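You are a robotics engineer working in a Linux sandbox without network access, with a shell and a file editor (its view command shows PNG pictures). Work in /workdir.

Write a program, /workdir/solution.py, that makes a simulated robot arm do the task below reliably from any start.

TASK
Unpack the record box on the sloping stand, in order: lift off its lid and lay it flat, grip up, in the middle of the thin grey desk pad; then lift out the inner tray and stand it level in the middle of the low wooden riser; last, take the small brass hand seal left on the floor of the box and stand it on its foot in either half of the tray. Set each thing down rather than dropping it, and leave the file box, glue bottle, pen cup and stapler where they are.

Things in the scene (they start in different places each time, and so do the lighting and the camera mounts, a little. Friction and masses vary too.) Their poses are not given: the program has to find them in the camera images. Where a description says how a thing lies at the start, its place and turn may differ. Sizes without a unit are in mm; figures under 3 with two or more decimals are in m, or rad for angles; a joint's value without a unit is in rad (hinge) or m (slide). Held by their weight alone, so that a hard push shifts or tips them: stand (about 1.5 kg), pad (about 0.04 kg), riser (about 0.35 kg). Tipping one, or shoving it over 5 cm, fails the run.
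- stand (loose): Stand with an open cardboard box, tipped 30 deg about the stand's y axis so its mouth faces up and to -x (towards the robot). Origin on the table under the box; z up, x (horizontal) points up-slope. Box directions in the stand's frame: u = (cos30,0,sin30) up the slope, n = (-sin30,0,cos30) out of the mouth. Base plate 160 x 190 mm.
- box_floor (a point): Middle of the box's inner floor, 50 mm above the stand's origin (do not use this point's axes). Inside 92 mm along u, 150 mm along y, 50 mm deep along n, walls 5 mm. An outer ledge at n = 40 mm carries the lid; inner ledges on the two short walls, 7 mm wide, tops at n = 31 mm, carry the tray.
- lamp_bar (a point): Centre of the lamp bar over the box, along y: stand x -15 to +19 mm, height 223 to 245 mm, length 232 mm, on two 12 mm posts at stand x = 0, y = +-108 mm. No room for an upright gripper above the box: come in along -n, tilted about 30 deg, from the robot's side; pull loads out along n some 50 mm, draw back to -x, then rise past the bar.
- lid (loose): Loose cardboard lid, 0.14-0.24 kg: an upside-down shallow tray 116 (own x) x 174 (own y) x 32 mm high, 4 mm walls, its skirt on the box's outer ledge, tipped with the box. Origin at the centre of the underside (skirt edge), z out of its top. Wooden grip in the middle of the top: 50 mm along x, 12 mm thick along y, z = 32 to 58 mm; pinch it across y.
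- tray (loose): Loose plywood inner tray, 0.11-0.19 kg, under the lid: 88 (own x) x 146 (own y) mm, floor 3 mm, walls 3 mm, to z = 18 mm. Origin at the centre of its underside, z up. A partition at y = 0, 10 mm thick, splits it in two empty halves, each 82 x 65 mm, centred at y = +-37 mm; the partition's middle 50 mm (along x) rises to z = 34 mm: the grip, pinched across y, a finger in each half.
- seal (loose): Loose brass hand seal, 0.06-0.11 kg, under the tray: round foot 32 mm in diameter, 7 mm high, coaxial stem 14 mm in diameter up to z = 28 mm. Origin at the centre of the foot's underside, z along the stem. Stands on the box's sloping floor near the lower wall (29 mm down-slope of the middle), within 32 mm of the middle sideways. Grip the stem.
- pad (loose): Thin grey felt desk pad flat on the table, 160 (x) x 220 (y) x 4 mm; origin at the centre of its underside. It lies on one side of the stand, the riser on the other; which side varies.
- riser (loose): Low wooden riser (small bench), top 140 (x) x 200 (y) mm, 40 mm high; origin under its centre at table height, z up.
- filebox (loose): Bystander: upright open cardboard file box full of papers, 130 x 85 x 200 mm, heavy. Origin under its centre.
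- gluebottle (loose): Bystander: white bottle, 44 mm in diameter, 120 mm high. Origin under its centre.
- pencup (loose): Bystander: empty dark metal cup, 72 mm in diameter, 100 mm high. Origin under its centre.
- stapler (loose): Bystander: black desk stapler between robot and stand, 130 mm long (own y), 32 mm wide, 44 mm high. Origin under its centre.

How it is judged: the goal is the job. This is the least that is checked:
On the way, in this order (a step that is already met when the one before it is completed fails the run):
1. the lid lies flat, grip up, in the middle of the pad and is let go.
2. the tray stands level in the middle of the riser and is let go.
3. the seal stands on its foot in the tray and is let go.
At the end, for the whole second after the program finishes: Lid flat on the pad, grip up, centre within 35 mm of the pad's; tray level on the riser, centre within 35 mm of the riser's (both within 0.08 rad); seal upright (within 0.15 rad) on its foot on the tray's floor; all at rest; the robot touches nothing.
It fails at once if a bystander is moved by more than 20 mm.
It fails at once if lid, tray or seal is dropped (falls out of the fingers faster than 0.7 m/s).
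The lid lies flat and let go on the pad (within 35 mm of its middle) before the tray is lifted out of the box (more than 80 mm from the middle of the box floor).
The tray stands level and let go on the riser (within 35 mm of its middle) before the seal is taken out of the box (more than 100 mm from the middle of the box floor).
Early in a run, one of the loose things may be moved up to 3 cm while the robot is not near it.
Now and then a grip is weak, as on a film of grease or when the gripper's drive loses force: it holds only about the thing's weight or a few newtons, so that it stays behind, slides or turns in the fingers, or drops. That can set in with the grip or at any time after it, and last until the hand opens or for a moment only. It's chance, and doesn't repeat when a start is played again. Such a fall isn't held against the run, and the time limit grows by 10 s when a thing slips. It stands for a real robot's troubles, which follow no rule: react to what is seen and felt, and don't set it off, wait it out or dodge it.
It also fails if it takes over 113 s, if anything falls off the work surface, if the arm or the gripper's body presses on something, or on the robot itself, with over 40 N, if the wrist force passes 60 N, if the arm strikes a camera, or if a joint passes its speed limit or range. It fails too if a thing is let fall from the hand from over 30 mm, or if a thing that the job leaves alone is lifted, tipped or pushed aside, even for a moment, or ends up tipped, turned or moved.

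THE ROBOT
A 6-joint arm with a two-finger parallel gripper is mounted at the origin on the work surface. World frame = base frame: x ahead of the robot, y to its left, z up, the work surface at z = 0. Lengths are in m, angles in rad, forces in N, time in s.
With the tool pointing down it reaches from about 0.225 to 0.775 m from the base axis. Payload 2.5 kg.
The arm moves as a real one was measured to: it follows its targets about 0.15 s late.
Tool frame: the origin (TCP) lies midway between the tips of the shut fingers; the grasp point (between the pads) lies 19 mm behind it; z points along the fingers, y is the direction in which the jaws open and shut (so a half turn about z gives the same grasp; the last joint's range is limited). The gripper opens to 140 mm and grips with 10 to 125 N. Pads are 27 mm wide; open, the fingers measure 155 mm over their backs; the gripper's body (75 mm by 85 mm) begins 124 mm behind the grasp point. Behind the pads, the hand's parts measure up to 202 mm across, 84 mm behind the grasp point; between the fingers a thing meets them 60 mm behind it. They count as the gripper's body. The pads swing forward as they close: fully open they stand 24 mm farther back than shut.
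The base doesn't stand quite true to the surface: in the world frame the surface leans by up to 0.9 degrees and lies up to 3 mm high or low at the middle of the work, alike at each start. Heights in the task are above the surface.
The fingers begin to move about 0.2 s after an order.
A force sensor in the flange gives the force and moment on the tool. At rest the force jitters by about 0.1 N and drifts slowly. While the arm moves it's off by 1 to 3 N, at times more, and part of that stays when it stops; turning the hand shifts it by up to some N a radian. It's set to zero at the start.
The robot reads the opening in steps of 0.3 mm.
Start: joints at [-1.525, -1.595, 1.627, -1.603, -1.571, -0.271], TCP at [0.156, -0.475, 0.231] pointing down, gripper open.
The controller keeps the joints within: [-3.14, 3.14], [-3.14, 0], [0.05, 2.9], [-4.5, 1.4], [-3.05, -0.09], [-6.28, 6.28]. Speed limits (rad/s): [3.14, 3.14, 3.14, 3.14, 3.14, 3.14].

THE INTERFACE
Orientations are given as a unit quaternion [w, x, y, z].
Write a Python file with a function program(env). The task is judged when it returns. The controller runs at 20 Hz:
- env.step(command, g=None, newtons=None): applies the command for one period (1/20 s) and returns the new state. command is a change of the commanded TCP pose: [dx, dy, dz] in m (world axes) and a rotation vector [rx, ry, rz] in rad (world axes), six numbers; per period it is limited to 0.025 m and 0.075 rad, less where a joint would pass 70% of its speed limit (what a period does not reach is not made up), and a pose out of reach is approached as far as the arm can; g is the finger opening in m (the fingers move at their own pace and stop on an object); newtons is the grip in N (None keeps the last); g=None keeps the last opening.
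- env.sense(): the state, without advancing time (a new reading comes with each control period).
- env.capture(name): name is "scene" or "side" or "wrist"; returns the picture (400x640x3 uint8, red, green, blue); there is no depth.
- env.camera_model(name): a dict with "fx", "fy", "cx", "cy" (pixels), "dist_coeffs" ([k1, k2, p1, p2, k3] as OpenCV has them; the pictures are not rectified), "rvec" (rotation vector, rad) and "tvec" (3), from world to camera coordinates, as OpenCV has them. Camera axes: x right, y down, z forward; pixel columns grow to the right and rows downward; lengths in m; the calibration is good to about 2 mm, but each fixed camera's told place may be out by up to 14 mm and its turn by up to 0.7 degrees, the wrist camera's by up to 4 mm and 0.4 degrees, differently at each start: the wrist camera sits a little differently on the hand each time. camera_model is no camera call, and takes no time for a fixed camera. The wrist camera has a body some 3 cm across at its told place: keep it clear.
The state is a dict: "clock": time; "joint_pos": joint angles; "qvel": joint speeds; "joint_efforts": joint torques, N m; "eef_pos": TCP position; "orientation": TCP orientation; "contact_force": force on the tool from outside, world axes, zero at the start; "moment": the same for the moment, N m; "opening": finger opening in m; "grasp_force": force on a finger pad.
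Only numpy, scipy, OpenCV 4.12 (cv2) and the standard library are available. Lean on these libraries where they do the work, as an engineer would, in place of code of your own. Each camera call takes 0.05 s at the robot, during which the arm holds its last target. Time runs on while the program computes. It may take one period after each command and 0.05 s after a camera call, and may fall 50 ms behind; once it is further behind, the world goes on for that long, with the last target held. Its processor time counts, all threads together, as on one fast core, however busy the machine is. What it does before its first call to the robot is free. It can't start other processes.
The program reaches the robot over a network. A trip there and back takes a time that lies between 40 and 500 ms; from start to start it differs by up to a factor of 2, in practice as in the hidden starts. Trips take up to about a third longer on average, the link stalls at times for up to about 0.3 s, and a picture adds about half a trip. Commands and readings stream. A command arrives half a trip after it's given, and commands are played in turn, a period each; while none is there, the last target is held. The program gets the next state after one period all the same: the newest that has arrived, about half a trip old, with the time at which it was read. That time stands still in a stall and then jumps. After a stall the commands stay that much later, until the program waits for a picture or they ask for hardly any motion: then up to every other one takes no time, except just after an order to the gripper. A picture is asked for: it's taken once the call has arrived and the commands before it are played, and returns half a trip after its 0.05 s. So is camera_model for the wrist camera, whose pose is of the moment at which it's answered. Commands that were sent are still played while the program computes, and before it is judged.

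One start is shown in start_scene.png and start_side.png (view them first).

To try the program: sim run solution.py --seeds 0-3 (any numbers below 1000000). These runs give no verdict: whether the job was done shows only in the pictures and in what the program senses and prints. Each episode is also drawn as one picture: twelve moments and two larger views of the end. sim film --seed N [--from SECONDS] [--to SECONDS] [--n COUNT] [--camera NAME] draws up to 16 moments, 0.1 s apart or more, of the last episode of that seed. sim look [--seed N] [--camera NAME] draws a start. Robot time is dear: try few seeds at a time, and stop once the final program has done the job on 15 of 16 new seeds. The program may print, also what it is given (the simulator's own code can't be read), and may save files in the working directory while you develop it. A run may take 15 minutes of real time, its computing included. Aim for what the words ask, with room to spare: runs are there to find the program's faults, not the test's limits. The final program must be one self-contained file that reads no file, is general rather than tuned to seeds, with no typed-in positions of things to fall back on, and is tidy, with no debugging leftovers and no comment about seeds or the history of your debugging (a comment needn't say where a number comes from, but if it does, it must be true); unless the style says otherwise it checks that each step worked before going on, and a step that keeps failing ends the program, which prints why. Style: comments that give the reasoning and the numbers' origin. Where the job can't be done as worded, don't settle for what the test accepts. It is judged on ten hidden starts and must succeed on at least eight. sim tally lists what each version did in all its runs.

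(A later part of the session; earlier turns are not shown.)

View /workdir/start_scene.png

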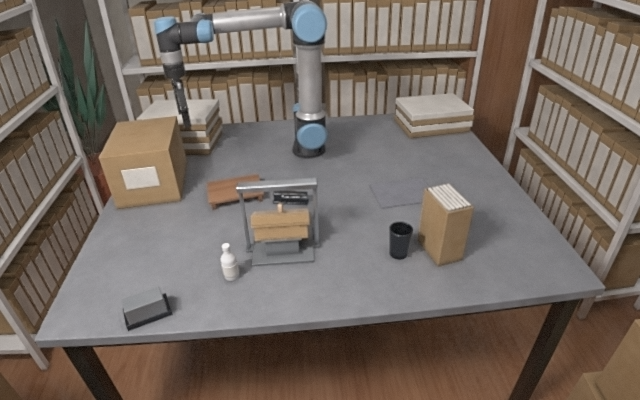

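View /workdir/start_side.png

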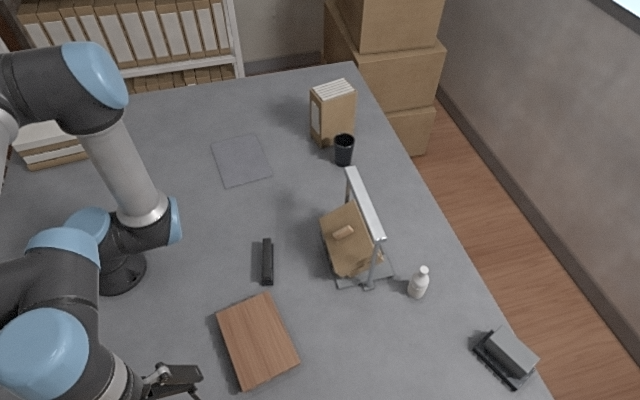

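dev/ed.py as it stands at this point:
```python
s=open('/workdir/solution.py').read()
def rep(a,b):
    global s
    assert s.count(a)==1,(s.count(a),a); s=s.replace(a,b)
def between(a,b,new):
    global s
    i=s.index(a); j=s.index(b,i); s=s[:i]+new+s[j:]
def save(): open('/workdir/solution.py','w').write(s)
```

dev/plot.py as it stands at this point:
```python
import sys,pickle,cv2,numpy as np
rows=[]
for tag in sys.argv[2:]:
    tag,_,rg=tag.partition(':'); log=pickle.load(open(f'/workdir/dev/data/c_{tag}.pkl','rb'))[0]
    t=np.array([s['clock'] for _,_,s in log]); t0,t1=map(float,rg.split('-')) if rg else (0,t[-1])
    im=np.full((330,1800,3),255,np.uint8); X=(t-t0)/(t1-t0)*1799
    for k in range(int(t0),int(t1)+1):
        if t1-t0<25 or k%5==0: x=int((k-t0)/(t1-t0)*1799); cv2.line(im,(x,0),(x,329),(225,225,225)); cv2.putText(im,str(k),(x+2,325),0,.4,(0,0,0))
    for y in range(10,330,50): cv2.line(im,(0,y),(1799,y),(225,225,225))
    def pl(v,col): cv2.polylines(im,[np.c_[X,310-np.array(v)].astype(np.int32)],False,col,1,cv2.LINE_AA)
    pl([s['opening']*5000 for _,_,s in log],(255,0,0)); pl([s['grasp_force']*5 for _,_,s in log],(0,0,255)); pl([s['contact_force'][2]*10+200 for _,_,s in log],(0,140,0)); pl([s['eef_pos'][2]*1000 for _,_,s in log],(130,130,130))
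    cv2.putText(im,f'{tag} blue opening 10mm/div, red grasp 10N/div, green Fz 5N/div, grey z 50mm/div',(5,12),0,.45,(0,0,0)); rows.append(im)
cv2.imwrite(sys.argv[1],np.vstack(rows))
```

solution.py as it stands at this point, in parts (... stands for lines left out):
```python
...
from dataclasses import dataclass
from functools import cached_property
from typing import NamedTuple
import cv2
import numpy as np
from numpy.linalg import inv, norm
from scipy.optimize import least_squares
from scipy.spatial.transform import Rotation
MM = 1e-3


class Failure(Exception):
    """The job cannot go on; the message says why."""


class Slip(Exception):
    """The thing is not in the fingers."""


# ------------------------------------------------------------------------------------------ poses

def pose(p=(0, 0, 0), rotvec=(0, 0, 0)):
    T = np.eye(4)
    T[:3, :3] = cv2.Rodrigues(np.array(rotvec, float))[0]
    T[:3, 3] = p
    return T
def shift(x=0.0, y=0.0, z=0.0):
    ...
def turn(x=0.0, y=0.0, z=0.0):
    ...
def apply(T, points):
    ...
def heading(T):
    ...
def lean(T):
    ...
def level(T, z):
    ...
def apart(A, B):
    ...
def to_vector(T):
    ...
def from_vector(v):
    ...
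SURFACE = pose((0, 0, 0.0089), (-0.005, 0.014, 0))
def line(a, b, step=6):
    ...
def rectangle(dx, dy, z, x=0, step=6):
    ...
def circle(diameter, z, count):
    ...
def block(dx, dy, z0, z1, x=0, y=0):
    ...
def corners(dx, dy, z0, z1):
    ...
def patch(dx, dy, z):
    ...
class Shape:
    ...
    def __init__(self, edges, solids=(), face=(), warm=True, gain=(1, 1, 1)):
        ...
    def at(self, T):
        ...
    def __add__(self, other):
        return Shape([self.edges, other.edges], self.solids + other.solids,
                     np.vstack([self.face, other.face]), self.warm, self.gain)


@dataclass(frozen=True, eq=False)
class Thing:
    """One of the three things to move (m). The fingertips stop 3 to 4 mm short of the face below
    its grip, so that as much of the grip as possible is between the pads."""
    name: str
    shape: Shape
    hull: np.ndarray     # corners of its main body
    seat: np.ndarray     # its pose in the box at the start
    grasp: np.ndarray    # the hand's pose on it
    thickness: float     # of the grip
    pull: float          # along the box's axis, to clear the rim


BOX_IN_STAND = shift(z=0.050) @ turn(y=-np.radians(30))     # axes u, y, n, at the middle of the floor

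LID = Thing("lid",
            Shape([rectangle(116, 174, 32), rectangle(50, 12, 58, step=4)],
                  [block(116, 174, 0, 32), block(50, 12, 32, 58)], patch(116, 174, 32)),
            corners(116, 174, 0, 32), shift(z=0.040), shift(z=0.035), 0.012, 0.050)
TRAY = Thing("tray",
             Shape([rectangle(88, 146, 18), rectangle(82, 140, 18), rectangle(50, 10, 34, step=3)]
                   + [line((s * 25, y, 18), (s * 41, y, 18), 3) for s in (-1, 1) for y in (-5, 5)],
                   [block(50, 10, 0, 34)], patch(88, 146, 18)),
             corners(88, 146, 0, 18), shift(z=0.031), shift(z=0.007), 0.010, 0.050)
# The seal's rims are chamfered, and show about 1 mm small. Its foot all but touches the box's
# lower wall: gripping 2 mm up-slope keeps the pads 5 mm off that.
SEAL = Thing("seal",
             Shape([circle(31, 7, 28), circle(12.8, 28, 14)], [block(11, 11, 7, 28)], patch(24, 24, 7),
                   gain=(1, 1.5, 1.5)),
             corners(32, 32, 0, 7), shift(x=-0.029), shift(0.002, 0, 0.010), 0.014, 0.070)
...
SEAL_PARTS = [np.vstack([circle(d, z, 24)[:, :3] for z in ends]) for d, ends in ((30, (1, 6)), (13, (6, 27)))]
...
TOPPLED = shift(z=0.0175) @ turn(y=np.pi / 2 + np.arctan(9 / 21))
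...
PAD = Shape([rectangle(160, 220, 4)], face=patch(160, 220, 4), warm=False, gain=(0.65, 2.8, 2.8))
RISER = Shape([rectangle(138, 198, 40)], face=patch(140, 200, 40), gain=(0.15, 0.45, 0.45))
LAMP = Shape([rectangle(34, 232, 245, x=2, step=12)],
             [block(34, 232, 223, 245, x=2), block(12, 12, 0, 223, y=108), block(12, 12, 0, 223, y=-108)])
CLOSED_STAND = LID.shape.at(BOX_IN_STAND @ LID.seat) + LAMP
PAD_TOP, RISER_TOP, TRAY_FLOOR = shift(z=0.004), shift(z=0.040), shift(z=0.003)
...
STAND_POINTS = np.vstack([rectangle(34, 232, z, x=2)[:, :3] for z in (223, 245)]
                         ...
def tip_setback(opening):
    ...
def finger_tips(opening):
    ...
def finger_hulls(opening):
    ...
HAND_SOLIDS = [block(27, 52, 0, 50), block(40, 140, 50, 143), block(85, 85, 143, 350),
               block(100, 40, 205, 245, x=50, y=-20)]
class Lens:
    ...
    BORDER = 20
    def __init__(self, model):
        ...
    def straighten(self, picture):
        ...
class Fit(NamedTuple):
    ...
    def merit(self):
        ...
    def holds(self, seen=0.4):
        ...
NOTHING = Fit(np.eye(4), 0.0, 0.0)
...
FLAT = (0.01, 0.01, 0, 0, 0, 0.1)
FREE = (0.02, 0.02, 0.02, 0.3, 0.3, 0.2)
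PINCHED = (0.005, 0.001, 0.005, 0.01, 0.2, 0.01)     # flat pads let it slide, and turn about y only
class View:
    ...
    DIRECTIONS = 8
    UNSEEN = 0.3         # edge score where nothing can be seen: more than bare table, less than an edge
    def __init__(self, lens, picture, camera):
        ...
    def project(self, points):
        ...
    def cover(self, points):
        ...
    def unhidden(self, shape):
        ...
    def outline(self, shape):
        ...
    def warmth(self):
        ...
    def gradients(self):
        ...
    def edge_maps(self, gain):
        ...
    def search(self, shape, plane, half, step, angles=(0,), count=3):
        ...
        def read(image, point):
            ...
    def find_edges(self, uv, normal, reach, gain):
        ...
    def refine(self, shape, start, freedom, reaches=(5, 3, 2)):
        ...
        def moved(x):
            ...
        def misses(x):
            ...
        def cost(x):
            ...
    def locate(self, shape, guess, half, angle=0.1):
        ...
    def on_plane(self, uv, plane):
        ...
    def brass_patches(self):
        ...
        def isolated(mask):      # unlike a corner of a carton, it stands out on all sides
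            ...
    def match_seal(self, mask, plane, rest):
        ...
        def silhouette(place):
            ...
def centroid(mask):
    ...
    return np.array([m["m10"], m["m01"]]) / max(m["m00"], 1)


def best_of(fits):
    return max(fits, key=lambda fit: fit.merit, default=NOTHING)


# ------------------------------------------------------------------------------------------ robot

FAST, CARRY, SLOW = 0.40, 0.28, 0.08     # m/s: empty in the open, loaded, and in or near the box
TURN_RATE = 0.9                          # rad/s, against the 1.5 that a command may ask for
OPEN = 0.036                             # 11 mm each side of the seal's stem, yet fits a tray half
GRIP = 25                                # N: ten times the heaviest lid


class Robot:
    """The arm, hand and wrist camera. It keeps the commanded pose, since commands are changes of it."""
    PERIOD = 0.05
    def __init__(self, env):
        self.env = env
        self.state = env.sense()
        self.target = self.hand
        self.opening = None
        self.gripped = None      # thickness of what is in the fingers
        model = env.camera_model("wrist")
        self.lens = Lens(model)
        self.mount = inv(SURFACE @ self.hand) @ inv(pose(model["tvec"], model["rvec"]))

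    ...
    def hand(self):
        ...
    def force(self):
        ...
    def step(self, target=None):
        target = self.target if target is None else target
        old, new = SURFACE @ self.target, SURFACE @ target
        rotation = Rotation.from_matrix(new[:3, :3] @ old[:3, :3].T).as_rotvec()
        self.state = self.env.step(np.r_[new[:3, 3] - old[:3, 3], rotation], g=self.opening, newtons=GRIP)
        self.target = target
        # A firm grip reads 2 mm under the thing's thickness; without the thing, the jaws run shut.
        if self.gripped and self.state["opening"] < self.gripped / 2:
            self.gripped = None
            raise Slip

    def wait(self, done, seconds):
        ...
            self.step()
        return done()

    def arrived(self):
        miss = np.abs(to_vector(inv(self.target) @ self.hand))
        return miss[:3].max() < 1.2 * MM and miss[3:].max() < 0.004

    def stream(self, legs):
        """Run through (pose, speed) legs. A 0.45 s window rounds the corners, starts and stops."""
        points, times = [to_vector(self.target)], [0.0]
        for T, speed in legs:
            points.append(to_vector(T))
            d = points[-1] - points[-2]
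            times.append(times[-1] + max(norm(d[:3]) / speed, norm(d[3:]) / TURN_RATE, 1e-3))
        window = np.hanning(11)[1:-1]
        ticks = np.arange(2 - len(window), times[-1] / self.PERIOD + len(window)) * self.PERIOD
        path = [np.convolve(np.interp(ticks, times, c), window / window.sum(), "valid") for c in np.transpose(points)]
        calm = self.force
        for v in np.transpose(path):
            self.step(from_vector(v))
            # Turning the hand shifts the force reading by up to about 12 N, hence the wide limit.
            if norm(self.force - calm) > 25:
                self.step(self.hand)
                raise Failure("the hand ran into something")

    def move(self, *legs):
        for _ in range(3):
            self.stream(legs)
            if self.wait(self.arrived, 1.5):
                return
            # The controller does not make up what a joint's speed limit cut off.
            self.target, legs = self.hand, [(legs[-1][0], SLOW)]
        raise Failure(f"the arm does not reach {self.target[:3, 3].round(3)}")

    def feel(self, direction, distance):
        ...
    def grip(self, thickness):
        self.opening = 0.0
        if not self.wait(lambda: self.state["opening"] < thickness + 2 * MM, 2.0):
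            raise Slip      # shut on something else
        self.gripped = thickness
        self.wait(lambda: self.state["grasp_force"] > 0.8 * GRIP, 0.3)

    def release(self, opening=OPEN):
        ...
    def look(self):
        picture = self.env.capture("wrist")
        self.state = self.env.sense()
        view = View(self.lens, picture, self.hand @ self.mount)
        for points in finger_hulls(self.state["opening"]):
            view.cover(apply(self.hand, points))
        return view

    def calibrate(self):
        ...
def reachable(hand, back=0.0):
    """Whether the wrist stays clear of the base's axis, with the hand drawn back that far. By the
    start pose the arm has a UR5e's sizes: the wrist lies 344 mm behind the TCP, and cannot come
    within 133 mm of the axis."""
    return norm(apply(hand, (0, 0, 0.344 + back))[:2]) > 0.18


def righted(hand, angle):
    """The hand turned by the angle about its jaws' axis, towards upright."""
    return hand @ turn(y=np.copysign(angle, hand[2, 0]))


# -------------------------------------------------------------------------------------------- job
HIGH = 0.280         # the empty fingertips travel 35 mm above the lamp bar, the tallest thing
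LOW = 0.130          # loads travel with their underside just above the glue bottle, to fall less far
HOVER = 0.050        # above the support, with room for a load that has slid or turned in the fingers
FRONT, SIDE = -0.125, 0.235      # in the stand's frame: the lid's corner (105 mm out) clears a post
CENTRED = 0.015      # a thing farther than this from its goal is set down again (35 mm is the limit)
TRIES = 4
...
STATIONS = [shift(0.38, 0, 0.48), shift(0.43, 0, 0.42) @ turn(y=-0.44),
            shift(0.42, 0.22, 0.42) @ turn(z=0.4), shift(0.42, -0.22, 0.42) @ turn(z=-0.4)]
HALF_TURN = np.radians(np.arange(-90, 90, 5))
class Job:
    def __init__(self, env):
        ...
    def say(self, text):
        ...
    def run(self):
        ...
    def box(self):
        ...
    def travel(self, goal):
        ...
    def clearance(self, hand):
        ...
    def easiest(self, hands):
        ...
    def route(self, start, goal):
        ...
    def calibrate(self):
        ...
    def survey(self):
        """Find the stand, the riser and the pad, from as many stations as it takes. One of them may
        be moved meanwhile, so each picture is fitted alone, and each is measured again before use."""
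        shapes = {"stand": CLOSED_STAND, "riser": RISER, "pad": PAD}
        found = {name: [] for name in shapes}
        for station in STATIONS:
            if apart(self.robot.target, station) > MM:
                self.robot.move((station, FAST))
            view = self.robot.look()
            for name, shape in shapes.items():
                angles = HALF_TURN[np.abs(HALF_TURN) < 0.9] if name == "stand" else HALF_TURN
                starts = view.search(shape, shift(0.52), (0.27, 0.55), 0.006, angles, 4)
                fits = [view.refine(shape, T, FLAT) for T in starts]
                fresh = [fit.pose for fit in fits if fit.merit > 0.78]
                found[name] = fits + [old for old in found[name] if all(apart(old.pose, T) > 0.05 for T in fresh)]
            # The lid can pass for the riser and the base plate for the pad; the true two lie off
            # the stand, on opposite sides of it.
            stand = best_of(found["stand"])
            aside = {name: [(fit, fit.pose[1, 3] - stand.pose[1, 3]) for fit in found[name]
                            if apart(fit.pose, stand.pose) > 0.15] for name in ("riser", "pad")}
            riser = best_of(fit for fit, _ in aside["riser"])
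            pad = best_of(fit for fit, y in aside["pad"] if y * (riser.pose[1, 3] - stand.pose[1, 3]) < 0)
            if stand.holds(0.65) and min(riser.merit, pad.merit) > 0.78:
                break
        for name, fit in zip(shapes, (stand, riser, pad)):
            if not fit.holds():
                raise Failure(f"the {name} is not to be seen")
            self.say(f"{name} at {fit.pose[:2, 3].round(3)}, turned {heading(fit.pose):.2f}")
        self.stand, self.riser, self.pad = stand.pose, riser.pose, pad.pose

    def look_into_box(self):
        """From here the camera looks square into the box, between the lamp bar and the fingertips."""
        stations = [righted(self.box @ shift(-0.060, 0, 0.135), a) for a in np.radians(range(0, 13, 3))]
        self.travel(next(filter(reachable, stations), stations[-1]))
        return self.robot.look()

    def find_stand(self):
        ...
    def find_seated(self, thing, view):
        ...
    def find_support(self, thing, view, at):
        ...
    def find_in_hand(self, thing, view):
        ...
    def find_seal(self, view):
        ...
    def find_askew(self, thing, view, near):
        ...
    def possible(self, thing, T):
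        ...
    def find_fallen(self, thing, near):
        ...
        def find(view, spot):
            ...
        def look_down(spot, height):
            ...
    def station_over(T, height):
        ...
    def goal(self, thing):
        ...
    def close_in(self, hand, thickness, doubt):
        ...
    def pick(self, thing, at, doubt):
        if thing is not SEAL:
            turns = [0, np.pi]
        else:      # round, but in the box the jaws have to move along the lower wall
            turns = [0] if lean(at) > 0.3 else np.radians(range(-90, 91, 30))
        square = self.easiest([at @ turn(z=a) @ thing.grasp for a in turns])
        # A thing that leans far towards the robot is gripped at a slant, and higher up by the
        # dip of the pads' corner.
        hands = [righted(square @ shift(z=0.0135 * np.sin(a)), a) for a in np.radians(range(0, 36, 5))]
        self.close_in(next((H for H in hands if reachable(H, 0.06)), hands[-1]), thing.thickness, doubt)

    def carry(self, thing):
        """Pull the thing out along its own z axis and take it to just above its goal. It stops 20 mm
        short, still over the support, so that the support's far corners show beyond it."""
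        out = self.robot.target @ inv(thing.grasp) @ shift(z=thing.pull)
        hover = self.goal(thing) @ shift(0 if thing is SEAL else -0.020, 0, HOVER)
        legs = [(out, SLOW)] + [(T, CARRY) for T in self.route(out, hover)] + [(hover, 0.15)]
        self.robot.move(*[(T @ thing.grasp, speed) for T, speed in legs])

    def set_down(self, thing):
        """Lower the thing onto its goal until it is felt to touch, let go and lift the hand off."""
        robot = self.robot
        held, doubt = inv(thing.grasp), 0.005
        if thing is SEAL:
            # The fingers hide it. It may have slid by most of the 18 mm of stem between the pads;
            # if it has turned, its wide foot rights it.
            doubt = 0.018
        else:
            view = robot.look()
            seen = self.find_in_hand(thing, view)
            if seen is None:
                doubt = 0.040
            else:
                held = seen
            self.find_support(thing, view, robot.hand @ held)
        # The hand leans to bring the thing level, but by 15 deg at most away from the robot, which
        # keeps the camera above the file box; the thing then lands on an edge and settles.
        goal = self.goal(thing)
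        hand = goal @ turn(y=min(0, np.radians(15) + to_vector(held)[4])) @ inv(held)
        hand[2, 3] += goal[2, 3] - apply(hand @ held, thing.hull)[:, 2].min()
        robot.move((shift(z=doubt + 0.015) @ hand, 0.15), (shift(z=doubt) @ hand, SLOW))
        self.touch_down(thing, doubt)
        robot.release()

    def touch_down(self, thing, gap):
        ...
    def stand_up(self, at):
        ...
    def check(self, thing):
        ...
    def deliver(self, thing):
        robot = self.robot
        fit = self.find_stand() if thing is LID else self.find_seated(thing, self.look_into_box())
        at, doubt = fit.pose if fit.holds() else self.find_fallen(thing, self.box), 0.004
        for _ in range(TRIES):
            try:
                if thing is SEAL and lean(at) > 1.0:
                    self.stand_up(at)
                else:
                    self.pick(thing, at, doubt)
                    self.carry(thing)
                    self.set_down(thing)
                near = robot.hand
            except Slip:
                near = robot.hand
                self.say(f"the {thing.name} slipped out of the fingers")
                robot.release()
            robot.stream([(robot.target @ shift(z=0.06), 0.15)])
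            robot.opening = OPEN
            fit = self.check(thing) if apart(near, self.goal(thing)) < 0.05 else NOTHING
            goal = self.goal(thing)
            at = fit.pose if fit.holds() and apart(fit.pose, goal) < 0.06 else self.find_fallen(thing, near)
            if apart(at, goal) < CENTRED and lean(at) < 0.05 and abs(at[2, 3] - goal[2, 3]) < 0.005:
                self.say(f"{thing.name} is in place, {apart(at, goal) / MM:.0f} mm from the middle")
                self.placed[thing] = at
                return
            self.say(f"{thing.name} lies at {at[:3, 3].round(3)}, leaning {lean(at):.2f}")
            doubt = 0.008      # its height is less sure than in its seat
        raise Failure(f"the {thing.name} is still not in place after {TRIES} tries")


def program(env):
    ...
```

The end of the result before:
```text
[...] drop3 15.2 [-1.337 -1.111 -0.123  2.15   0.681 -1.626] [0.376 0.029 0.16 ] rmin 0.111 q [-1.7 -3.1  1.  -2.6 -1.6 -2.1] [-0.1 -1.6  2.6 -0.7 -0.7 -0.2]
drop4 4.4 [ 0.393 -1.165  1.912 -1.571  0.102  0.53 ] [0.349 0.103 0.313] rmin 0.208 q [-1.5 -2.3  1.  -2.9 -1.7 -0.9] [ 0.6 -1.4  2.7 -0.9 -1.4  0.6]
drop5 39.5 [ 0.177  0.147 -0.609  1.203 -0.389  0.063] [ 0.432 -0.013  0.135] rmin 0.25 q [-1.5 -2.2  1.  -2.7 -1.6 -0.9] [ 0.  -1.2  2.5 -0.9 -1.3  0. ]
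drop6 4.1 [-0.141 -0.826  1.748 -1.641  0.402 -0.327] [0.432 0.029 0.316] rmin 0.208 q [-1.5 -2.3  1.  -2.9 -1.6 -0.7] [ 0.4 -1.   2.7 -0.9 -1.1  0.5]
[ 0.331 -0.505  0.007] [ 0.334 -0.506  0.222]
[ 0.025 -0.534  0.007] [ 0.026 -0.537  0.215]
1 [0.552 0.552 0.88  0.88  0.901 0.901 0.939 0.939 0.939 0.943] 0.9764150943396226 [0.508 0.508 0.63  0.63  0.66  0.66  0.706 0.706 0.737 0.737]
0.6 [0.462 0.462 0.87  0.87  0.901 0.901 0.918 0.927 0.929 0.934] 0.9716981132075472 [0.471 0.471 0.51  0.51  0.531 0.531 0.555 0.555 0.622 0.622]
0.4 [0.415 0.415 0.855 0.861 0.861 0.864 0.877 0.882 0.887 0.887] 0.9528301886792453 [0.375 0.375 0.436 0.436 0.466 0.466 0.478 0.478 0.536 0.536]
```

```bash
cd /workdir; python3 - <<'E'
import sys; sys.path.insert(0,'/workdir/dev')
from ed import *
import ed
rep("[block(50, 10, 0, 34)], patch(88, 146, 18)),","[block(50, 10, 0, 34)], patch(88, 146, 18), gain=(0.6, 0.9, 0.9)),")
rep('TRAY = Thing("tray",','# The tray\'s low gain keeps the grain of wood and cardboard from passing for its many edges.\nTRAY = Thing("tray",')
rep("FAST, CARRY, SLOW = 0.40, 0.28, 0.08 ","FAST, CARRY, SLOW = 0.33, 0.25, 0.08 ")
rep("TURN_RATE = 0.9                          # rad/s, against the 1.5 that a command may ask for","TURN_RATE = 0.8                          # rad/s; with FAST, it keeps the joints under the 70 % cut-off")
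between("            # The lid can pass for the riser","            if stand.holds(0.65)",'''            # The lid can pass for the riser, and the base plate for the pad: leave the stand out.
            stand = best_of(found["stand"])
            riser, pad = (best_of(fit for fit in found[name] if apart(fit.pose, stand.pose) > 0.15)
                          for name in ("riser", "pad"))
''')
rep('''        view = View(self.lens, picture, self.hand @ self.mount)
''','''        self.target = self.hand      # at rest and touching nothing: the moment to undo any drift
        view = View(self.lens, picture, self.hand @ self.mount)
''')
rep('''        # A firm grip reads 2 mm under''','''        self.slack = self.slack + 1 if self.state["grasp_force"] < GRIP / 2 else 0
        # A firm grip reads 2 mm under''')
rep('''        model = env.camera_model("wrist")''','''        self.slack = 0           # for how many readings the grip's force has been low
        model = env.camera_model("wrist")''')
rep('''    def stream(self, legs):
        """Run through (pose, speed) legs. A 0.45 s window rounds the corners, starts and stops."""''','''    def stream(self, legs, watch=None):
        """Run through (pose, speed) legs, calling watch() after each step. A 0.45 s window rounds
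        the corners, starts and stops."""''')
rep('''                raise Failure("the hand ran into something")
''','''                raise Failure("the hand ran into something")
            if watch:
                watch()
''')
rep('''    def move(self, *legs):
        for _ in range(3):
            self.stream(legs)''','''    def move(self, *legs, watch=None):
        for _ in range(3):
            self.stream(legs, watch)''')
rep('''        self.wait(lambda: self.state["grasp_force"] > 0.8 * GRIP, 0.3)
''','''        if not self.wait(lambda: not self.slack, 0.5):
            raise Slip
''')
rep('''    """The thing is not in the fingers."""''','''    """The fingers have no hold, or too weak a hold, on the thing."""''')
rep('''self.say(f"the {thing.name} slipped out of the fingers")''','''self.say(f"the grip on the {thing.name} has failed")''')
between("        # A thing that leans far towards","    def carry",'''        # Square to the thing if possible; else at a slant that clears the lamp bar or keeps the
        # wrist off the base's axis, and higher up by the dip of the pads' corner.
        slants = np.radians(sorted(range(-35, 36, 5), key=abs))
        hands = [square @ shift(z=0.0135 * abs(np.sin(a))) @ turn(y=a) for a in slants]
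        hand = max(hands, key=lambda H: (reachable(H, 0.06), min(self.clearance(H), 0.008)))
        self.close_in(hand, thing.thickness, doubt)

''')
between("        out = self.robot.target @ inv(thing.grasp)","    def set_down",'''        robot, start = self.robot, self.robot.target

        def watch():
            # A fall onto the box's rim can turn a thing over. So if the grip goes slack while the
            # thing is still straight above where it lay, put it back and take hold anew.
            x, y, pulled = apply(inv(start), robot.target[:3, 3])
            if robot.slack >= 3 and np.hypot(x, y) < 1 * MM and pulled < thing.pull:
                robot.wait(robot.arrived, 1.5)
                robot.feel(-start[:3, 2], pulled)
                raise Slip

        out = start @ inv(thing.grasp) @ shift(z=thing.pull)
        hover = self.goal(thing) @ shift(0 if thing is SEAL else -0.020, 0, HOVER)
        legs = [(out, SLOW)] + [(T, CARRY) for T in self.route(out, hover)] + [(hover, 0.15)]
        robot.move(*[(T @ thing.grasp, speed) for T, speed in legs], watch=watch)

''')
between("def righted(","# ------------------------------------------------------------------------------------------"+"-- job","")
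rep("stations = [righted(self.box @ shift(-0.060, 0, 0.135), a) for a","stations = [self.box @ shift(-0.060, 0, 0.135) @ turn(y=a) for a")
save()
E
sed -n '/^# ---.* robot/,$p' solution.py
```

```text
# ------------------------------------------------------------------------------------------ robot

FAST, CARRY, SLOW = 0.33, 0.25, 0.08     # m/s: empty in the open, loaded, and in or near the box
TURN_RATE = 0.8                          # rad/s; with FAST, it keeps the joints under the 70 % cut-off
OPEN = 0.036                             # 11 mm each side of the seal's stem, yet fits a tray half
GRIP = 25                                # N: ten times the heaviest lid


class Robot:
    """The arm, hand and wrist camera. It keeps the commanded pose, since commands are changes of it."""
    PERIOD = 0.05

    def __init__(self, env):
        self.env = env
        self.state = env.sense()
        self.target = self.hand
        self.opening = None
        self.gripped = None      # thickness of what is in the fingers
        self.slack = 0           # for how many readings the grip's force has been low
        model = env.camera_model("wrist")
        self.lens = Lens(model)
        self.mount = inv(SURFACE @ self.hand) @ inv(pose(model["tvec"], model["rvec"]))

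    @property
    def hand(self):
        tool = Rotation.from_quat(self.state["orientation"], scalar_first=True)
        return inv(SURFACE) @ pose(self.state["eef_pos"], tool.as_rotvec()) @ turn(x=np.pi)

    @property
    def force(self):
        return np.array(self.state["contact_force"])

    def step(self, target=None):
        target = self.target if target is None else target
        old, new = SURFACE @ self.target, SURFACE @ target
        rotation = Rotation.from_matrix(new[:3, :3] @ old[:3, :3].T).as_rotvec()
        self.state = self.env.step(np.r_[new[:3, 3] - old[:3, 3], rotation], g=self.opening, newtons=GRIP)
        self.target = target
        self.slack = self.slack + 1 if self.state["grasp_force"] < GRIP / 2 else 0
        # A firm grip reads 2 mm under the thing's thickness; without the thing, the jaws run shut.
        if self.gripped and self.state["opening"] < self.gripped / 2:
            self.gripped = None
            raise Slip

    def wait(self, done, seconds):
        """Hold still until done() is true. Readings come late, so waiting for them beats timing."""
        for _ in range(round(seconds / self.PERIOD)):
            if done():
                return True
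            self.step()
        return done()

    def arrived(self):
        miss = np.abs(to_vector(inv(self.target) @ self.hand))
        return miss[:3].max() < 1.2 * MM and miss[3:].max() < 0.004

    def stream(self, legs, watch=None):
        """Run through (pose, speed) legs, calling watch() after each step. A 0.45 s window rounds
        the corners, starts and stops."""
        points, times = [to_vector(self.target)], [0.0]
        for T, speed in legs:
            points.append(to_vector(T))
            d = points[-1] - points[-2]
            times.append(times[-1] + max(norm(d[:3]) / speed, norm(d[3:]) / TURN_RATE, 1e-3))
        window = np.hanning(11)[1:-1]
        ticks = np.arange(2 - len(window), times[-1] / self.PERIOD + len(window)) * self.PERIOD
        path = [np.convolve(np.interp(ticks, times, c), window / window.sum(), "valid") for c in np.transpose(points)]
        calm = self.force
        for v in np.transpose(path):
            self.step(from_vector(v))
            # Turning the hand shifts the force reading by up to about 12 N, hence the wide limit.
            if norm(self.force - calm) > 25:
                self.step(self.hand)
                raise Failure("the hand ran into something")
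            if watch:
                watch()

    def move(self, *legs, watch=None):
        for _ in range(3):
            self.stream(legs, watch)
            if self.wait(self.arrived, 1.5):
                return
            # The controller does not make up what a joint's speed limit cut off.
            self.target, legs = self.hand, [(legs[-1][0], SLOW)]
        raise Failure(f"the arm does not reach {self.target[:3, 3].round(3)}")

    def feel(self, direction, distance):
        """Creep along direction for at most distance; say whether something stopped the hand.

        Contact is stiff, 10 to 15 N/mm as measured, and news of it is late. So the command never
        leads the last position read by over 1.5 mm, which bounds the force whatever the delay."""
        calm, start, direction = self.force, self.target, np.array(direction, float)
        sent = done = 0.0
        for _ in range(round(20 / self.PERIOD)):
            sent = min(distance, sent + np.clip(done + 1.5 * MM - sent, 0, 0.5 * MM))
            self.step(shift(*direction * sent) @ start)
            done = (self.hand[:3, 3] - start[:3, 3]) @ direction
            if (calm - self.force) @ direction > 5:      # moving alone shifts it by up to 3 N
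                self.step(shift(*direction * done) @ start)
                return True
            if done > distance - 0.5 * MM:
                return False
        raise Failure("the arm does not follow its commands")

    def grip(self, thickness):
        self.opening = 0.0
        if not self.wait(lambda: self.state["opening"] < thickness + 2 * MM, 2.0):
            raise Slip      # shut on something else
        self.gripped = thickness
        if not self.wait(lambda: not self.slack, 0.5):
            raise Slip

    def release(self, opening=OPEN):
        self.gripped, self.opening = None, opening
        if not self.wait(lambda: self.state["opening"] > opening - 3 * MM, 2.5):
            raise Failure("the hand does not open")

    def look(self):
        picture = self.env.capture("wrist")
        self.state = self.env.sense()
        self.target = self.hand      # at rest and touching nothing: the moment to undo any drift
        view = View(self.lens, picture, self.hand @ self.mount)
        for points in finger_hulls(self.state["opening"]):
            view.cover(apply(self.hand, points))
        return view

    def calibrate(self):
        """The camera sits up to 4 mm off its told place: correct that from where the wide-open
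        fingertips appear. Tilt looks like shift on so short a mark, so it is left alone."""
        view = View(self.lens, self.env.capture("wrist"), self.mount)
        fit = view.refine(finger_tips(self.state["opening"]), np.eye(4),
                          (0.003, 0.003, 0.003, 0, 0, 0.005), (8, 4, 2, 2))
        good = fit.support > 0.85 and norm(fit.pose[:3, 3]) < 9 * MM
        if good:
            self.mount = inv(fit.pose) @ self.mount
        return good


def reachable(hand, back=0.0):
    """Whether the wrist stays clear of the base's axis, with the hand drawn back that far. By the
    start pose the arm has a UR5e's sizes: the wrist lies 344 mm behind the TCP, and cannot come
    within 133 mm of the axis."""
    return norm(apply(hand, (0, 0, 0.344 + back))[:2]) > 0.18


# -------------------------------------------------------------------------------------------- job

HIGH = 0.280         # the empty fingertips travel 35 mm above the lamp bar, the tallest thing
LOW = 0.130          # loads travel with their underside just above the glue bottle, to fall less far
HOVER = 0.050        # above the support, with room for a load that has slid or turned in the fingers
FRONT, SIDE = -0.125, 0.235      # in the stand's frame: the lid's corner (105 mm out) clears a post
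CENTRED = 0.015      # a thing farther than this from its goal is set down again (35 mm is the limit)
TRIES = 4

# Camera stations over the reach in front of the robot: near half, far half, then the two flanks.
STATIONS = [shift(0.38, 0, 0.48), shift(0.43, 0, 0.42) @ turn(y=-0.44),
            shift(0.42, 0.22, 0.42) @ turn(z=0.4), shift(0.42, -0.22, 0.42) @ turn(z=-0.4)]
HALF_TURN = np.radians(np.arange(-90, 90, 5))


class Job:
    def __init__(self, env):
        self.robot = Robot(env)
        self.stand = self.pad = self.riser = None
        self.placed = {}         # poses of the things that are in place

    def say(self, text):
        print(f"{self.robot.state['clock']:5.1f} s  {text}")

    def run(self):
        self.calibrate()
        self.survey()
        for thing in (LID, TRAY, SEAL):
            self.deliver(thing)

    @property
    def box(self):
        return self.stand @ BOX_IN_STAND

    # Getting about

    def travel(self, goal):
        """Take the empty hand to a pose in the open, over the top of everything unless it is near."""
        start, legs = self.robot.target, []
        if apart(start, goal) > 0.07:
            legs = [(shift(z=HIGH - T[2, 3]) @ T, FAST) for T in (start, goal) if T[2, 3] < HIGH]
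        self.robot.move(*legs, (goal, 0.25 if goal[2, 3] < HIGH else FAST))

    def clearance(self, hand):
        """The least gap from the stand and the riser's edge, as the hand comes in along its axis."""
        points = np.vstack([apply(self.stand, STAND_POINTS), apply(self.riser, RISER.edges[:, :3])])
        return min((np.abs(apply(inv(hand @ shift(z=back) @ T), points)) - half).max(1).min()
                   for T, half in HAND_SOLIDS for back in (0, 0.04, 0.08, 0.12))

    def easiest(self, hands):
        """Of hand poses that would all do, the one with room (20 mm is plenty) and the least turn."""
        hands = [H for H in hands if abs(heading(H)) < 2.0]
        return max(hands, key=lambda H: min(self.clearance(H), 0.020) - 0.002 * abs(heading(H)))

    def route(self, start, goal):
        """Places at carrying height that lead from start to goal round the front of the stand."""
        a, b = (apply(inv(self.stand), T[:3, 3]) for T in (start, goal))
        same_side = a[1] * b[1] > 0 and min(abs(a[1]), abs(b[1])) > 0.19
        in_stand = a[0] > FRONT and abs(a[1]) < 0.1
        gates = [self.stand @ shift(FRONT, np.clip(y, -SIDE, SIDE)) for x, y, _ in (a, b) if x > FRONT and not same_side]
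        return [level(T, LOW) for T in ([] if in_stand else [start]) + gates + [goal]]

    # Seeing

    def calibrate(self):
        """Calibrate the wrist camera on the way to the first station, or, if clutter behind the
        fingertips spoils that, at one station after another."""
        robot = self.robot
        legs = [(shift(z=0.10) @ robot.target, FAST)]
        for station in STATIONS:
            done = robot.calibrate()
            if done:
                robot.opening = OPEN
            robot.move(*legs, (station, FAST))
            legs = []
            if done:
                return
        raise Failure("the fingertips cannot be made out, so the wrist camera cannot be calibrated")

    def survey(self):
        """Find the stand, the riser and the pad, from as many stations as it takes. One of them may
        be moved meanwhile, so each picture is fitted alone, and each is measured again before use."""
        shapes = {"stand": CLOSED_STAND, "riser": RISER, "pad": PAD}
        found = {name: [] for name in shapes}
        for station in STATIONS:
            if apart(self.robot.target, station) > MM:
                self.robot.move((station, FAST))
            view = self.robot.look()
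            for name, shape in shapes.items():
                angles = HALF_TURN[np.abs(HALF_TURN) < 0.9] if name == "stand" else HALF_TURN
                starts = view.search(shape, shift(0.52), (0.27, 0.55), 0.006, angles, 4)
                fits = [view.refine(shape, T, FLAT) for T in starts]
                fresh = [fit.pose for fit in fits if fit.merit > 0.78]
                found[name] = fits + [old for old in found[name] if all(apart(old.pose, T) > 0.05 for T in fresh)]
            # The lid can pass for the riser, and the base plate for the pad: leave the stand out.
            stand = best_of(found["stand"])
            riser, pad = (best_of(fit for fit in found[name] if apart(fit.pose, stand.pose) > 0.15)
                          for name in ("riser", "pad"))
            if stand.holds(0.65) and min(riser.merit, pad.merit) > 0.78:
                break
        for name, fit in zip(shapes, (stand, riser, pad)):
            if not fit.holds():
                raise Failure(f"the {name} is not to be seen")
            self.say(f"{name} at {fit.pose[:2, 3].round(3)}, turned {heading(fit.pose):.2f}")
        self.stand, self.riser, self.pad = stand.pose, riser.pose, pad.pose

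    def look_into_box(self):
        """From here the camera looks square into the box, between the lamp bar and the fingertips."""
        stations = [self.box @ shift(-0.060, 0, 0.135) @ turn(y=a) for a in np.radians(range(0, 13, 3))]
        self.travel(next(filter(reachable, stations), stations[-1]))
        return self.robot.look()

    def find_stand(self):
        """Place the stand from close by, by its lid, and return the lid's fit."""
        for _ in range(3):
            fit = self.look_into_box().locate(LID.shape.at(BOX_IN_STAND @ LID.seat), self.stand, (0.035, 0.035), 0.15)
            if not fit.holds():
                raise Failure("the lid is not to be seen on the box")
            moved, self.stand = apart(self.stand, fit.pose), fit.pose
            if moved < 0.010:
                return fit._replace(pose=self.box @ LID.seat)
        raise Failure("the stand will not hold still")

    def find_seated(self, thing, view):
        """The thing in its seat in the box; the seal may stand anywhere along the lower wall."""
        half, angle = ((0.012, 0.062), 0) if thing is SEAL else ((0.008, 0.008), 0.05)
        return view.locate(thing.shape, self.box @ thing.seat, half, angle)

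    def find_support(self, thing, view, at):
        """Measure the pad or riser again from what shows of it round the thing, which is at `at`."""
        view.cover(apply(at, thing.hull))
        shape, guess = (PAD, self.pad) if thing is LID else (RISER, self.riser)
        fit = view.locate(shape, guess, (0.035, 0.035), 0.15)
        if fit.holds(0.25):
            self.pad, self.riser = (fit.pose, self.riser) if thing is LID else (self.pad, fit.pose)

    def find_in_hand(self, thing, view):
        """The thing's pose in the hand's frame, or None. It may have slid or turned between the pads."""
        hand = self.robot.hand
        gripped = hand @ inv(thing.grasp)
        fit = view.refine(thing.shape, gripped, PINCHED)
        if fit.support < 0.85:
            edgewise = turn(x=np.pi / 2)
            starts = view.search(thing.shape.at(inv(edgewise) @ inv(thing.grasp)), hand @ shift(z=-0.008) @ edgewise,
                                 (0.024, 0.016), 0.002, np.radians(np.arange(-48, 49, 4)), 5)
            fit = best_of([fit] + [view.refine(thing.shape, T @ inv(edgewise) @ inv(thing.grasp), PINCHED) for T in starts])
        return inv(hand) @ fit.pose if fit.holds(0.25) else None

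    def find_seal(self, view):
        """The seal, upright or toppled, on whichever face shows behind it."""
        faces = [(self.box, (0.046, 0.075)), (self.placed[TRAY] @ TRAY_FLOOR, (0.044, 0.073)),
                 (self.riser @ RISER_TOP, (0.070, 0.100)), (self.pad @ PAD_TOP, (0.080, 0.110)),
                 (np.eye(4), (np.inf, np.inf))]
        fits = []
        for mask in view.brass_patches():
            plane = next(F for F, half in faces if (np.abs(view.on_plane(centroid(mask), F)[:2]) < half).all())
            upright = view.match_seal(mask, plane, np.eye(4))
            # From behind, a toppled seal is round too; only an upright one shows both its circles.
            rims = view.refine(SEAL.shape, upright.pose, FLAT, (3, 2, 2))
            fits.append(upright._replace(support=(upright.support + rims.support) / 2))
            fits += [view.match_seal(mask, plane, turn(z=a) @ TOPPLED) for a in np.radians(range(-175, 180, 10))]
        return best_of(fits)

    def find_askew(self, thing, view, near):
        """The lid or tray anywhere round `near`: flat, or leaning on something or on the box."""
        planes = [level(near, 0.0), level(near, 0.03)]
        if apart(near, self.stand) < 0.2:
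            planes.append(self.box @ shift(z=0.05))
        starts = [T for plane in planes for T in view.search(thing.shape, plane, (0.16, 0.16), 0.004, HALF_TURN, 2)]
        fits = []
        for tip in ((0, 0), (0.4, 0), (-0.4, 0), (0, 0.4), (0, -0.4)):
            tries = [view.refine(thing.shape, T @ turn(*tip), FREE, (12, 8, 5, 3, 2)) for T in starts]
            fits += [fit for fit in tries if self.possible(thing, fit.pose)]
            if best_of(fits).merit > 0.9:
                break
        return best_of(fit for fit in fits if fit.support > 0.78)      # six freedoms fit clutter more easily

    def possible(self, thing, T):
        """The riser and the box have much the outline of the lid or tray at another distance; a fit
        to them puts the thing under the surface, deep in the box or in mid-air."""
        lowest = apply(T, thing.hull)[:, 2].min()
        u, y, n = apply(inv(self.box), T[:3, 3])
        if abs(u) < 0.07 and abs(y) < 0.09:
            return -0.015 < n - thing.seat[2, 3] < 0.035
        return -0.008 < lowest < 0.052 and lean(T) < 1.2

    def find_fallen(self, thing, near):
        """Where a thing that left the hand about `near` has come to rest."""
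        def find(view, spot):
            if thing is SEAL:
                return self.find_seal(view)
            # Lid and tray have like outlines and grips: hide the one that is known to be in its place.
            if thing is TRAY:
                view.cover(apply(self.placed[LID], LID.hull))
            elif view.locate(TRAY.shape, self.box @ TRAY.seat, (0.008, 0.008), 0).support > 0.85:
                view.cover(apply(self.box, corners(116, 174, 40, 50)))
            return self.find_askew(thing, view, spot)

        def look_down(spot, height):
            stations = [self.station_over(shift(*spot[:3, 3]), z) for z in (height, HIGH)]
            self.travel(stations[0] if self.clearance(stations[0]) > 0.015 else stations[1])
            return find(self.robot.look(), spot)

        if apart(near, self.stand) < 0.15:
            view = self.look_into_box()
            fit = self.find_seated(thing, view) if thing is not SEAL else NOTHING
            if fit.support < 0.85:
                fit = find(view, near)
            if fit.holds() and apart(fit.pose, self.stand) < 0.08:
                return fit.pose
        for dx, dy in ((0, 0), (-0.12, 0), (0, 0.15), (0, -0.15)):
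            spot = shift(near[0, 3] + dx, near[1, 3] + dy)
            fit = look_down(spot, HIGH)
            if fit.holds():      # too far off and too slanted to grip by: look again from close above
                fit = look_down(fit.pose, 0.21)
            if fit.holds():
                return fit.pose
        raise Failure(f"the {thing.name} fell, and is nowhere to be seen in a pose that can be gripped")

    @staticmethod
    def station_over(T, height):
        """A hand pose from which T shows above the fingertips, and no nearer the base than 0.27 m."""
        H = level(T, height) @ shift(-0.05)
        H[:2, 3] *= max(1.0, 0.27 / norm(H[:2, 3]))
        return H

    # Handling

    def goal(self, thing):
        """Where the thing belongs: of the ways round, or tray halves, the one easiest on the hand."""
        if thing is SEAL:
            goals = [self.placed[TRAY] @ TRAY_FLOOR @ shift(y=y) @ turn(z=a) for y in (-0.037, 0.037) for a in (0, np.pi)]
            goals.sort(key=lambda T: apart(T, self.stand))
        else:
            top = self.pad @ PAD_TOP if thing is LID else self.riser @ RISER_TOP
            goals = [top, top @ turn(z=np.pi)]
        return self.easiest([T @ thing.grasp for T in goals]) @ inv(thing.grasp)

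    def close_in(self, hand, thickness, doubt):
        """Come in along the hand's axis, feeling the way for the last `doubt`, and grip."""
        robot, above = self.robot, hand @ shift(z=0.06)
        if self.clearance(hand) < 2 * MM:
            raise Failure("there is no room for the hand where the thing lies")
        if apart(robot.target, above) > 0.09 or norm(to_vector(inv(robot.target) @ hand)[3:]) > 0.3:
            self.travel(hand @ shift(z=0.12) if reachable(hand, 0.12) else above)
        robot.move((above, 0.15), (hand @ shift(z=doubt), SLOW))
        if robot.feel(-hand[:3, 2], doubt):
            robot.move((robot.target @ shift(z=0.002), SLOW))
        robot.grip(thickness)

    def pick(self, thing, at, doubt):
        if thing is not SEAL:
            turns = [0, np.pi]
        else:      # round, but in the box the jaws have to move along the lower wall
            turns = [0] if lean(at) > 0.3 else np.radians(range(-90, 91, 30))
        square = self.easiest([at @ turn(z=a) @ thing.grasp for a in turns])
        # Square to the thing if possible; else at a slant that clears the lamp bar or keeps the
        # wrist off the base's axis, and higher up by the dip of the pads' corner.
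        slants = np.radians(sorted(range(-35, 36, 5), key=abs))
        hands = [square @ shift(z=0.0135 * abs(np.sin(a))) @ turn(y=a) for a in slants]
        hand = max(hands, key=lambda H: (reachable(H, 0.06), min(self.clearance(H), 0.008)))
        self.close_in(hand, thing.thickness, doubt)

    def carry(self, thing):
        """Pull the thing out along its own z axis and take it to just above its goal. It stops 20 mm
        short, still over the support, so that the support's far corners show beyond it."""
        robot, start = self.robot, self.robot.target

        def watch():
            # A fall onto the box's rim can turn a thing over. So if the grip goes slack while the
            # thing is still straight above where it lay, put it back and take hold anew.
            x, y, pulled = apply(inv(start), robot.target[:3, 3])
            if robot.slack >= 3 and np.hypot(x, y) < 1 * MM and pulled < thing.pull:
                robot.wait(robot.arrived, 1.5)
                robot.feel(-start[:3, 2], pulled)
                raise Slip

        out = start @ inv(thing.grasp) @ shift(z=thing.pull)
        hover = self.goal(thing) @ shift(0 if thing is SEAL else -0.020, 0, HOVER)
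        legs = [(out, SLOW)] + [(T, CARRY) for T in self.route(out, hover)] + [(hover, 0.15)]
        robot.move(*[(T @ thing.grasp, speed) for T, speed in legs], watch=watch)

    def set_down(self, thing):
        """Lower the thing onto its goal until it is felt to touch, let go and lift the hand off."""
        robot = self.robot
        held, doubt = inv(thing.grasp), 0.005
        if thing is SEAL:
            # The fingers hide it. It may have slid by most of the 18 mm of stem between the pads;
            # if it has turned, its wide foot rights it.
            doubt = 0.018
        else:
            view = robot.look()
            seen = self.find_in_hand(thing, view)
            if seen is None:
                doubt = 0.040
            else:
                held = seen
            self.find_support(thing, view, robot.hand @ held)
        # The hand leans to bring the thing level, but by 15 deg at most away from the robot, which
        # keeps the camera above the file box; the thing then lands on an edge and settles.
        goal = self.goal(thing)
        hand = goal @ turn(y=min(0, np.radians(15) + to_vector(held)[4])) @ inv(held)
        hand[2, 3] += goal[2, 3] - apply(hand @ held, thing.hull)[:, 2].min()
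        robot.move((shift(z=doubt + 0.015) @ hand, 0.15), (shift(z=doubt) @ hand, SLOW))
        self.touch_down(thing, doubt)
        robot.release()

    def touch_down(self, thing, gap):
        """Feel down for a support that is expected `gap` below the thing."""
        expected = self.robot.target[2, 3] - gap
        if not self.robot.feel((0, 0, -1), gap + 0.012):
            raise Failure(f"nothing is felt under the {thing.name} where it should stand")
        self.say(f"{thing.name} touches {(self.robot.hand[2, 3] - expected) / MM:+.1f} mm from the expected height")

    def stand_up(self, at):
        """Put a toppled seal into the tray. Its stem points 113 deg from the vertical, more than the
        hand can turn so near the table. But its weight lies low (8.6 mm up, over a 16 mm radius), so
        it settles on its foot from anything under 62 deg: pinch the foot's rim with the hand
        leaning 25 deg over the stem, and set it down with the hand leaning 45 deg the other way."""
        robot, foot = self.robot, at @ shift(z=0.0035)
        if abs(lean(at) - lean(TOPPLED)) > 0.05 or apart(at, self.stand) < 0.08:
            raise Failure("the seal lies toppled in the box, where the hand cannot turn it")
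        # The offset keeps the pads' corners 2 mm or more off the ground at both leans.
        hands = [level(foot, foot[2, 3]) @ turn(y=np.radians(a)) @ shift(0.004, 0, -0.0055) for a in (25, 15)]
        hand = max(hands, key=lambda H: min(self.clearance(H), 0.010))
        robot.opening = 0.050
        self.travel(level(hand, HIGH))      # the turn about the vertical may be large: make it upright
        self.close_in(hand, 0.032, 0.025 if apart(at, self.placed[TRAY]) < 0.1 else 0.006)      # mind the tray's walls
        final = self.goal(SEAL) @ turn(y=-np.pi / 4)
        rim = apply(final @ inv(hand) @ at, circle(32, 0, 24)[:, :3])
        final[:3, 3] += apply(self.goal(SEAL), (0.016, 0, 0)) - rim[rim[:, 2].argmin()]      # the point it pivots on
        robot.move((hand @ shift(z=0.12), 0.15), (level(hand, HIGH), CARRY), (level(final, HIGH), CARRY),
                   (shift(z=0.05) @ final, CARRY), (shift(z=0.010) @ final, SLOW))
        self.touch_down(SEAL, 0.010)
        robot.release(0.042)

    def check(self, thing):
        """Look for the thing at and round its goal, and measure its support once more."""
        goal = self.goal(thing)
        self.travel(self.station_over(goal, goal[2, 3] + (0.12 if thing is SEAL else 0.19)))
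        view = self.robot.look()
        if thing is SEAL:
            return self.find_seal(view)
        fit = view.locate(thing.shape, goal, (0.04, 0.04), 0.2)
        if fit.holds():
            self.find_support(thing, view, fit.pose)
        return fit

    def deliver(self, thing):
        robot = self.robot
        fit = self.find_stand() if thing is LID else self.find_seated(thing, self.look_into_box())
        at, doubt = fit.pose if fit.holds() else self.find_fallen(thing, self.box), 0.004
        for _ in range(TRIES):
            try:
                if thing is SEAL and lean(at) > 1.0:
                    self.stand_up(at)
                else:
                    self.pick(thing, at, doubt)
                    self.carry(thing)
                    self.set_down(thing)
                near = robot.hand
            except Slip:
                near = robot.hand
                self.say(f"the grip on the {thing.name} has failed")
                robot.release()
            robot.stream([(robot.target @ shift(z=0.06), 0.15)])
            robot.opening = OPEN
            fit = self.check(thing) if apart(near, self.goal(thing)) < 0.05 else NOTHING
            goal = self.goal(thing)
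            at = fit.pose if fit.holds() and apart(fit.pose, goal) < 0.06 else self.find_fallen(thing, near)
            if apart(at, goal) < CENTRED and lean(at) < 0.05 and abs(at[2, 3] - goal[2, 3]) < 0.005:
                self.say(f"{thing.name} is in place, {apart(at, goal) / MM:.0f} mm from the middle")
                self.placed[thing] = at
                return
            self.say(f"{thing.name} lies at {at[:3, 3].round(3)}, leaning {lean(at):.2f}")
            doubt = 0.008      # its height is less sure than in its seat
        raise Failure(f"the {thing.name} is still not in place after {TRIES} tries")


def program(env):
    job = Job(env)
    try:
        job.run()
        job.say("done")
    except Failure as failure:
        job.say(f"stopped: {failure}")
```

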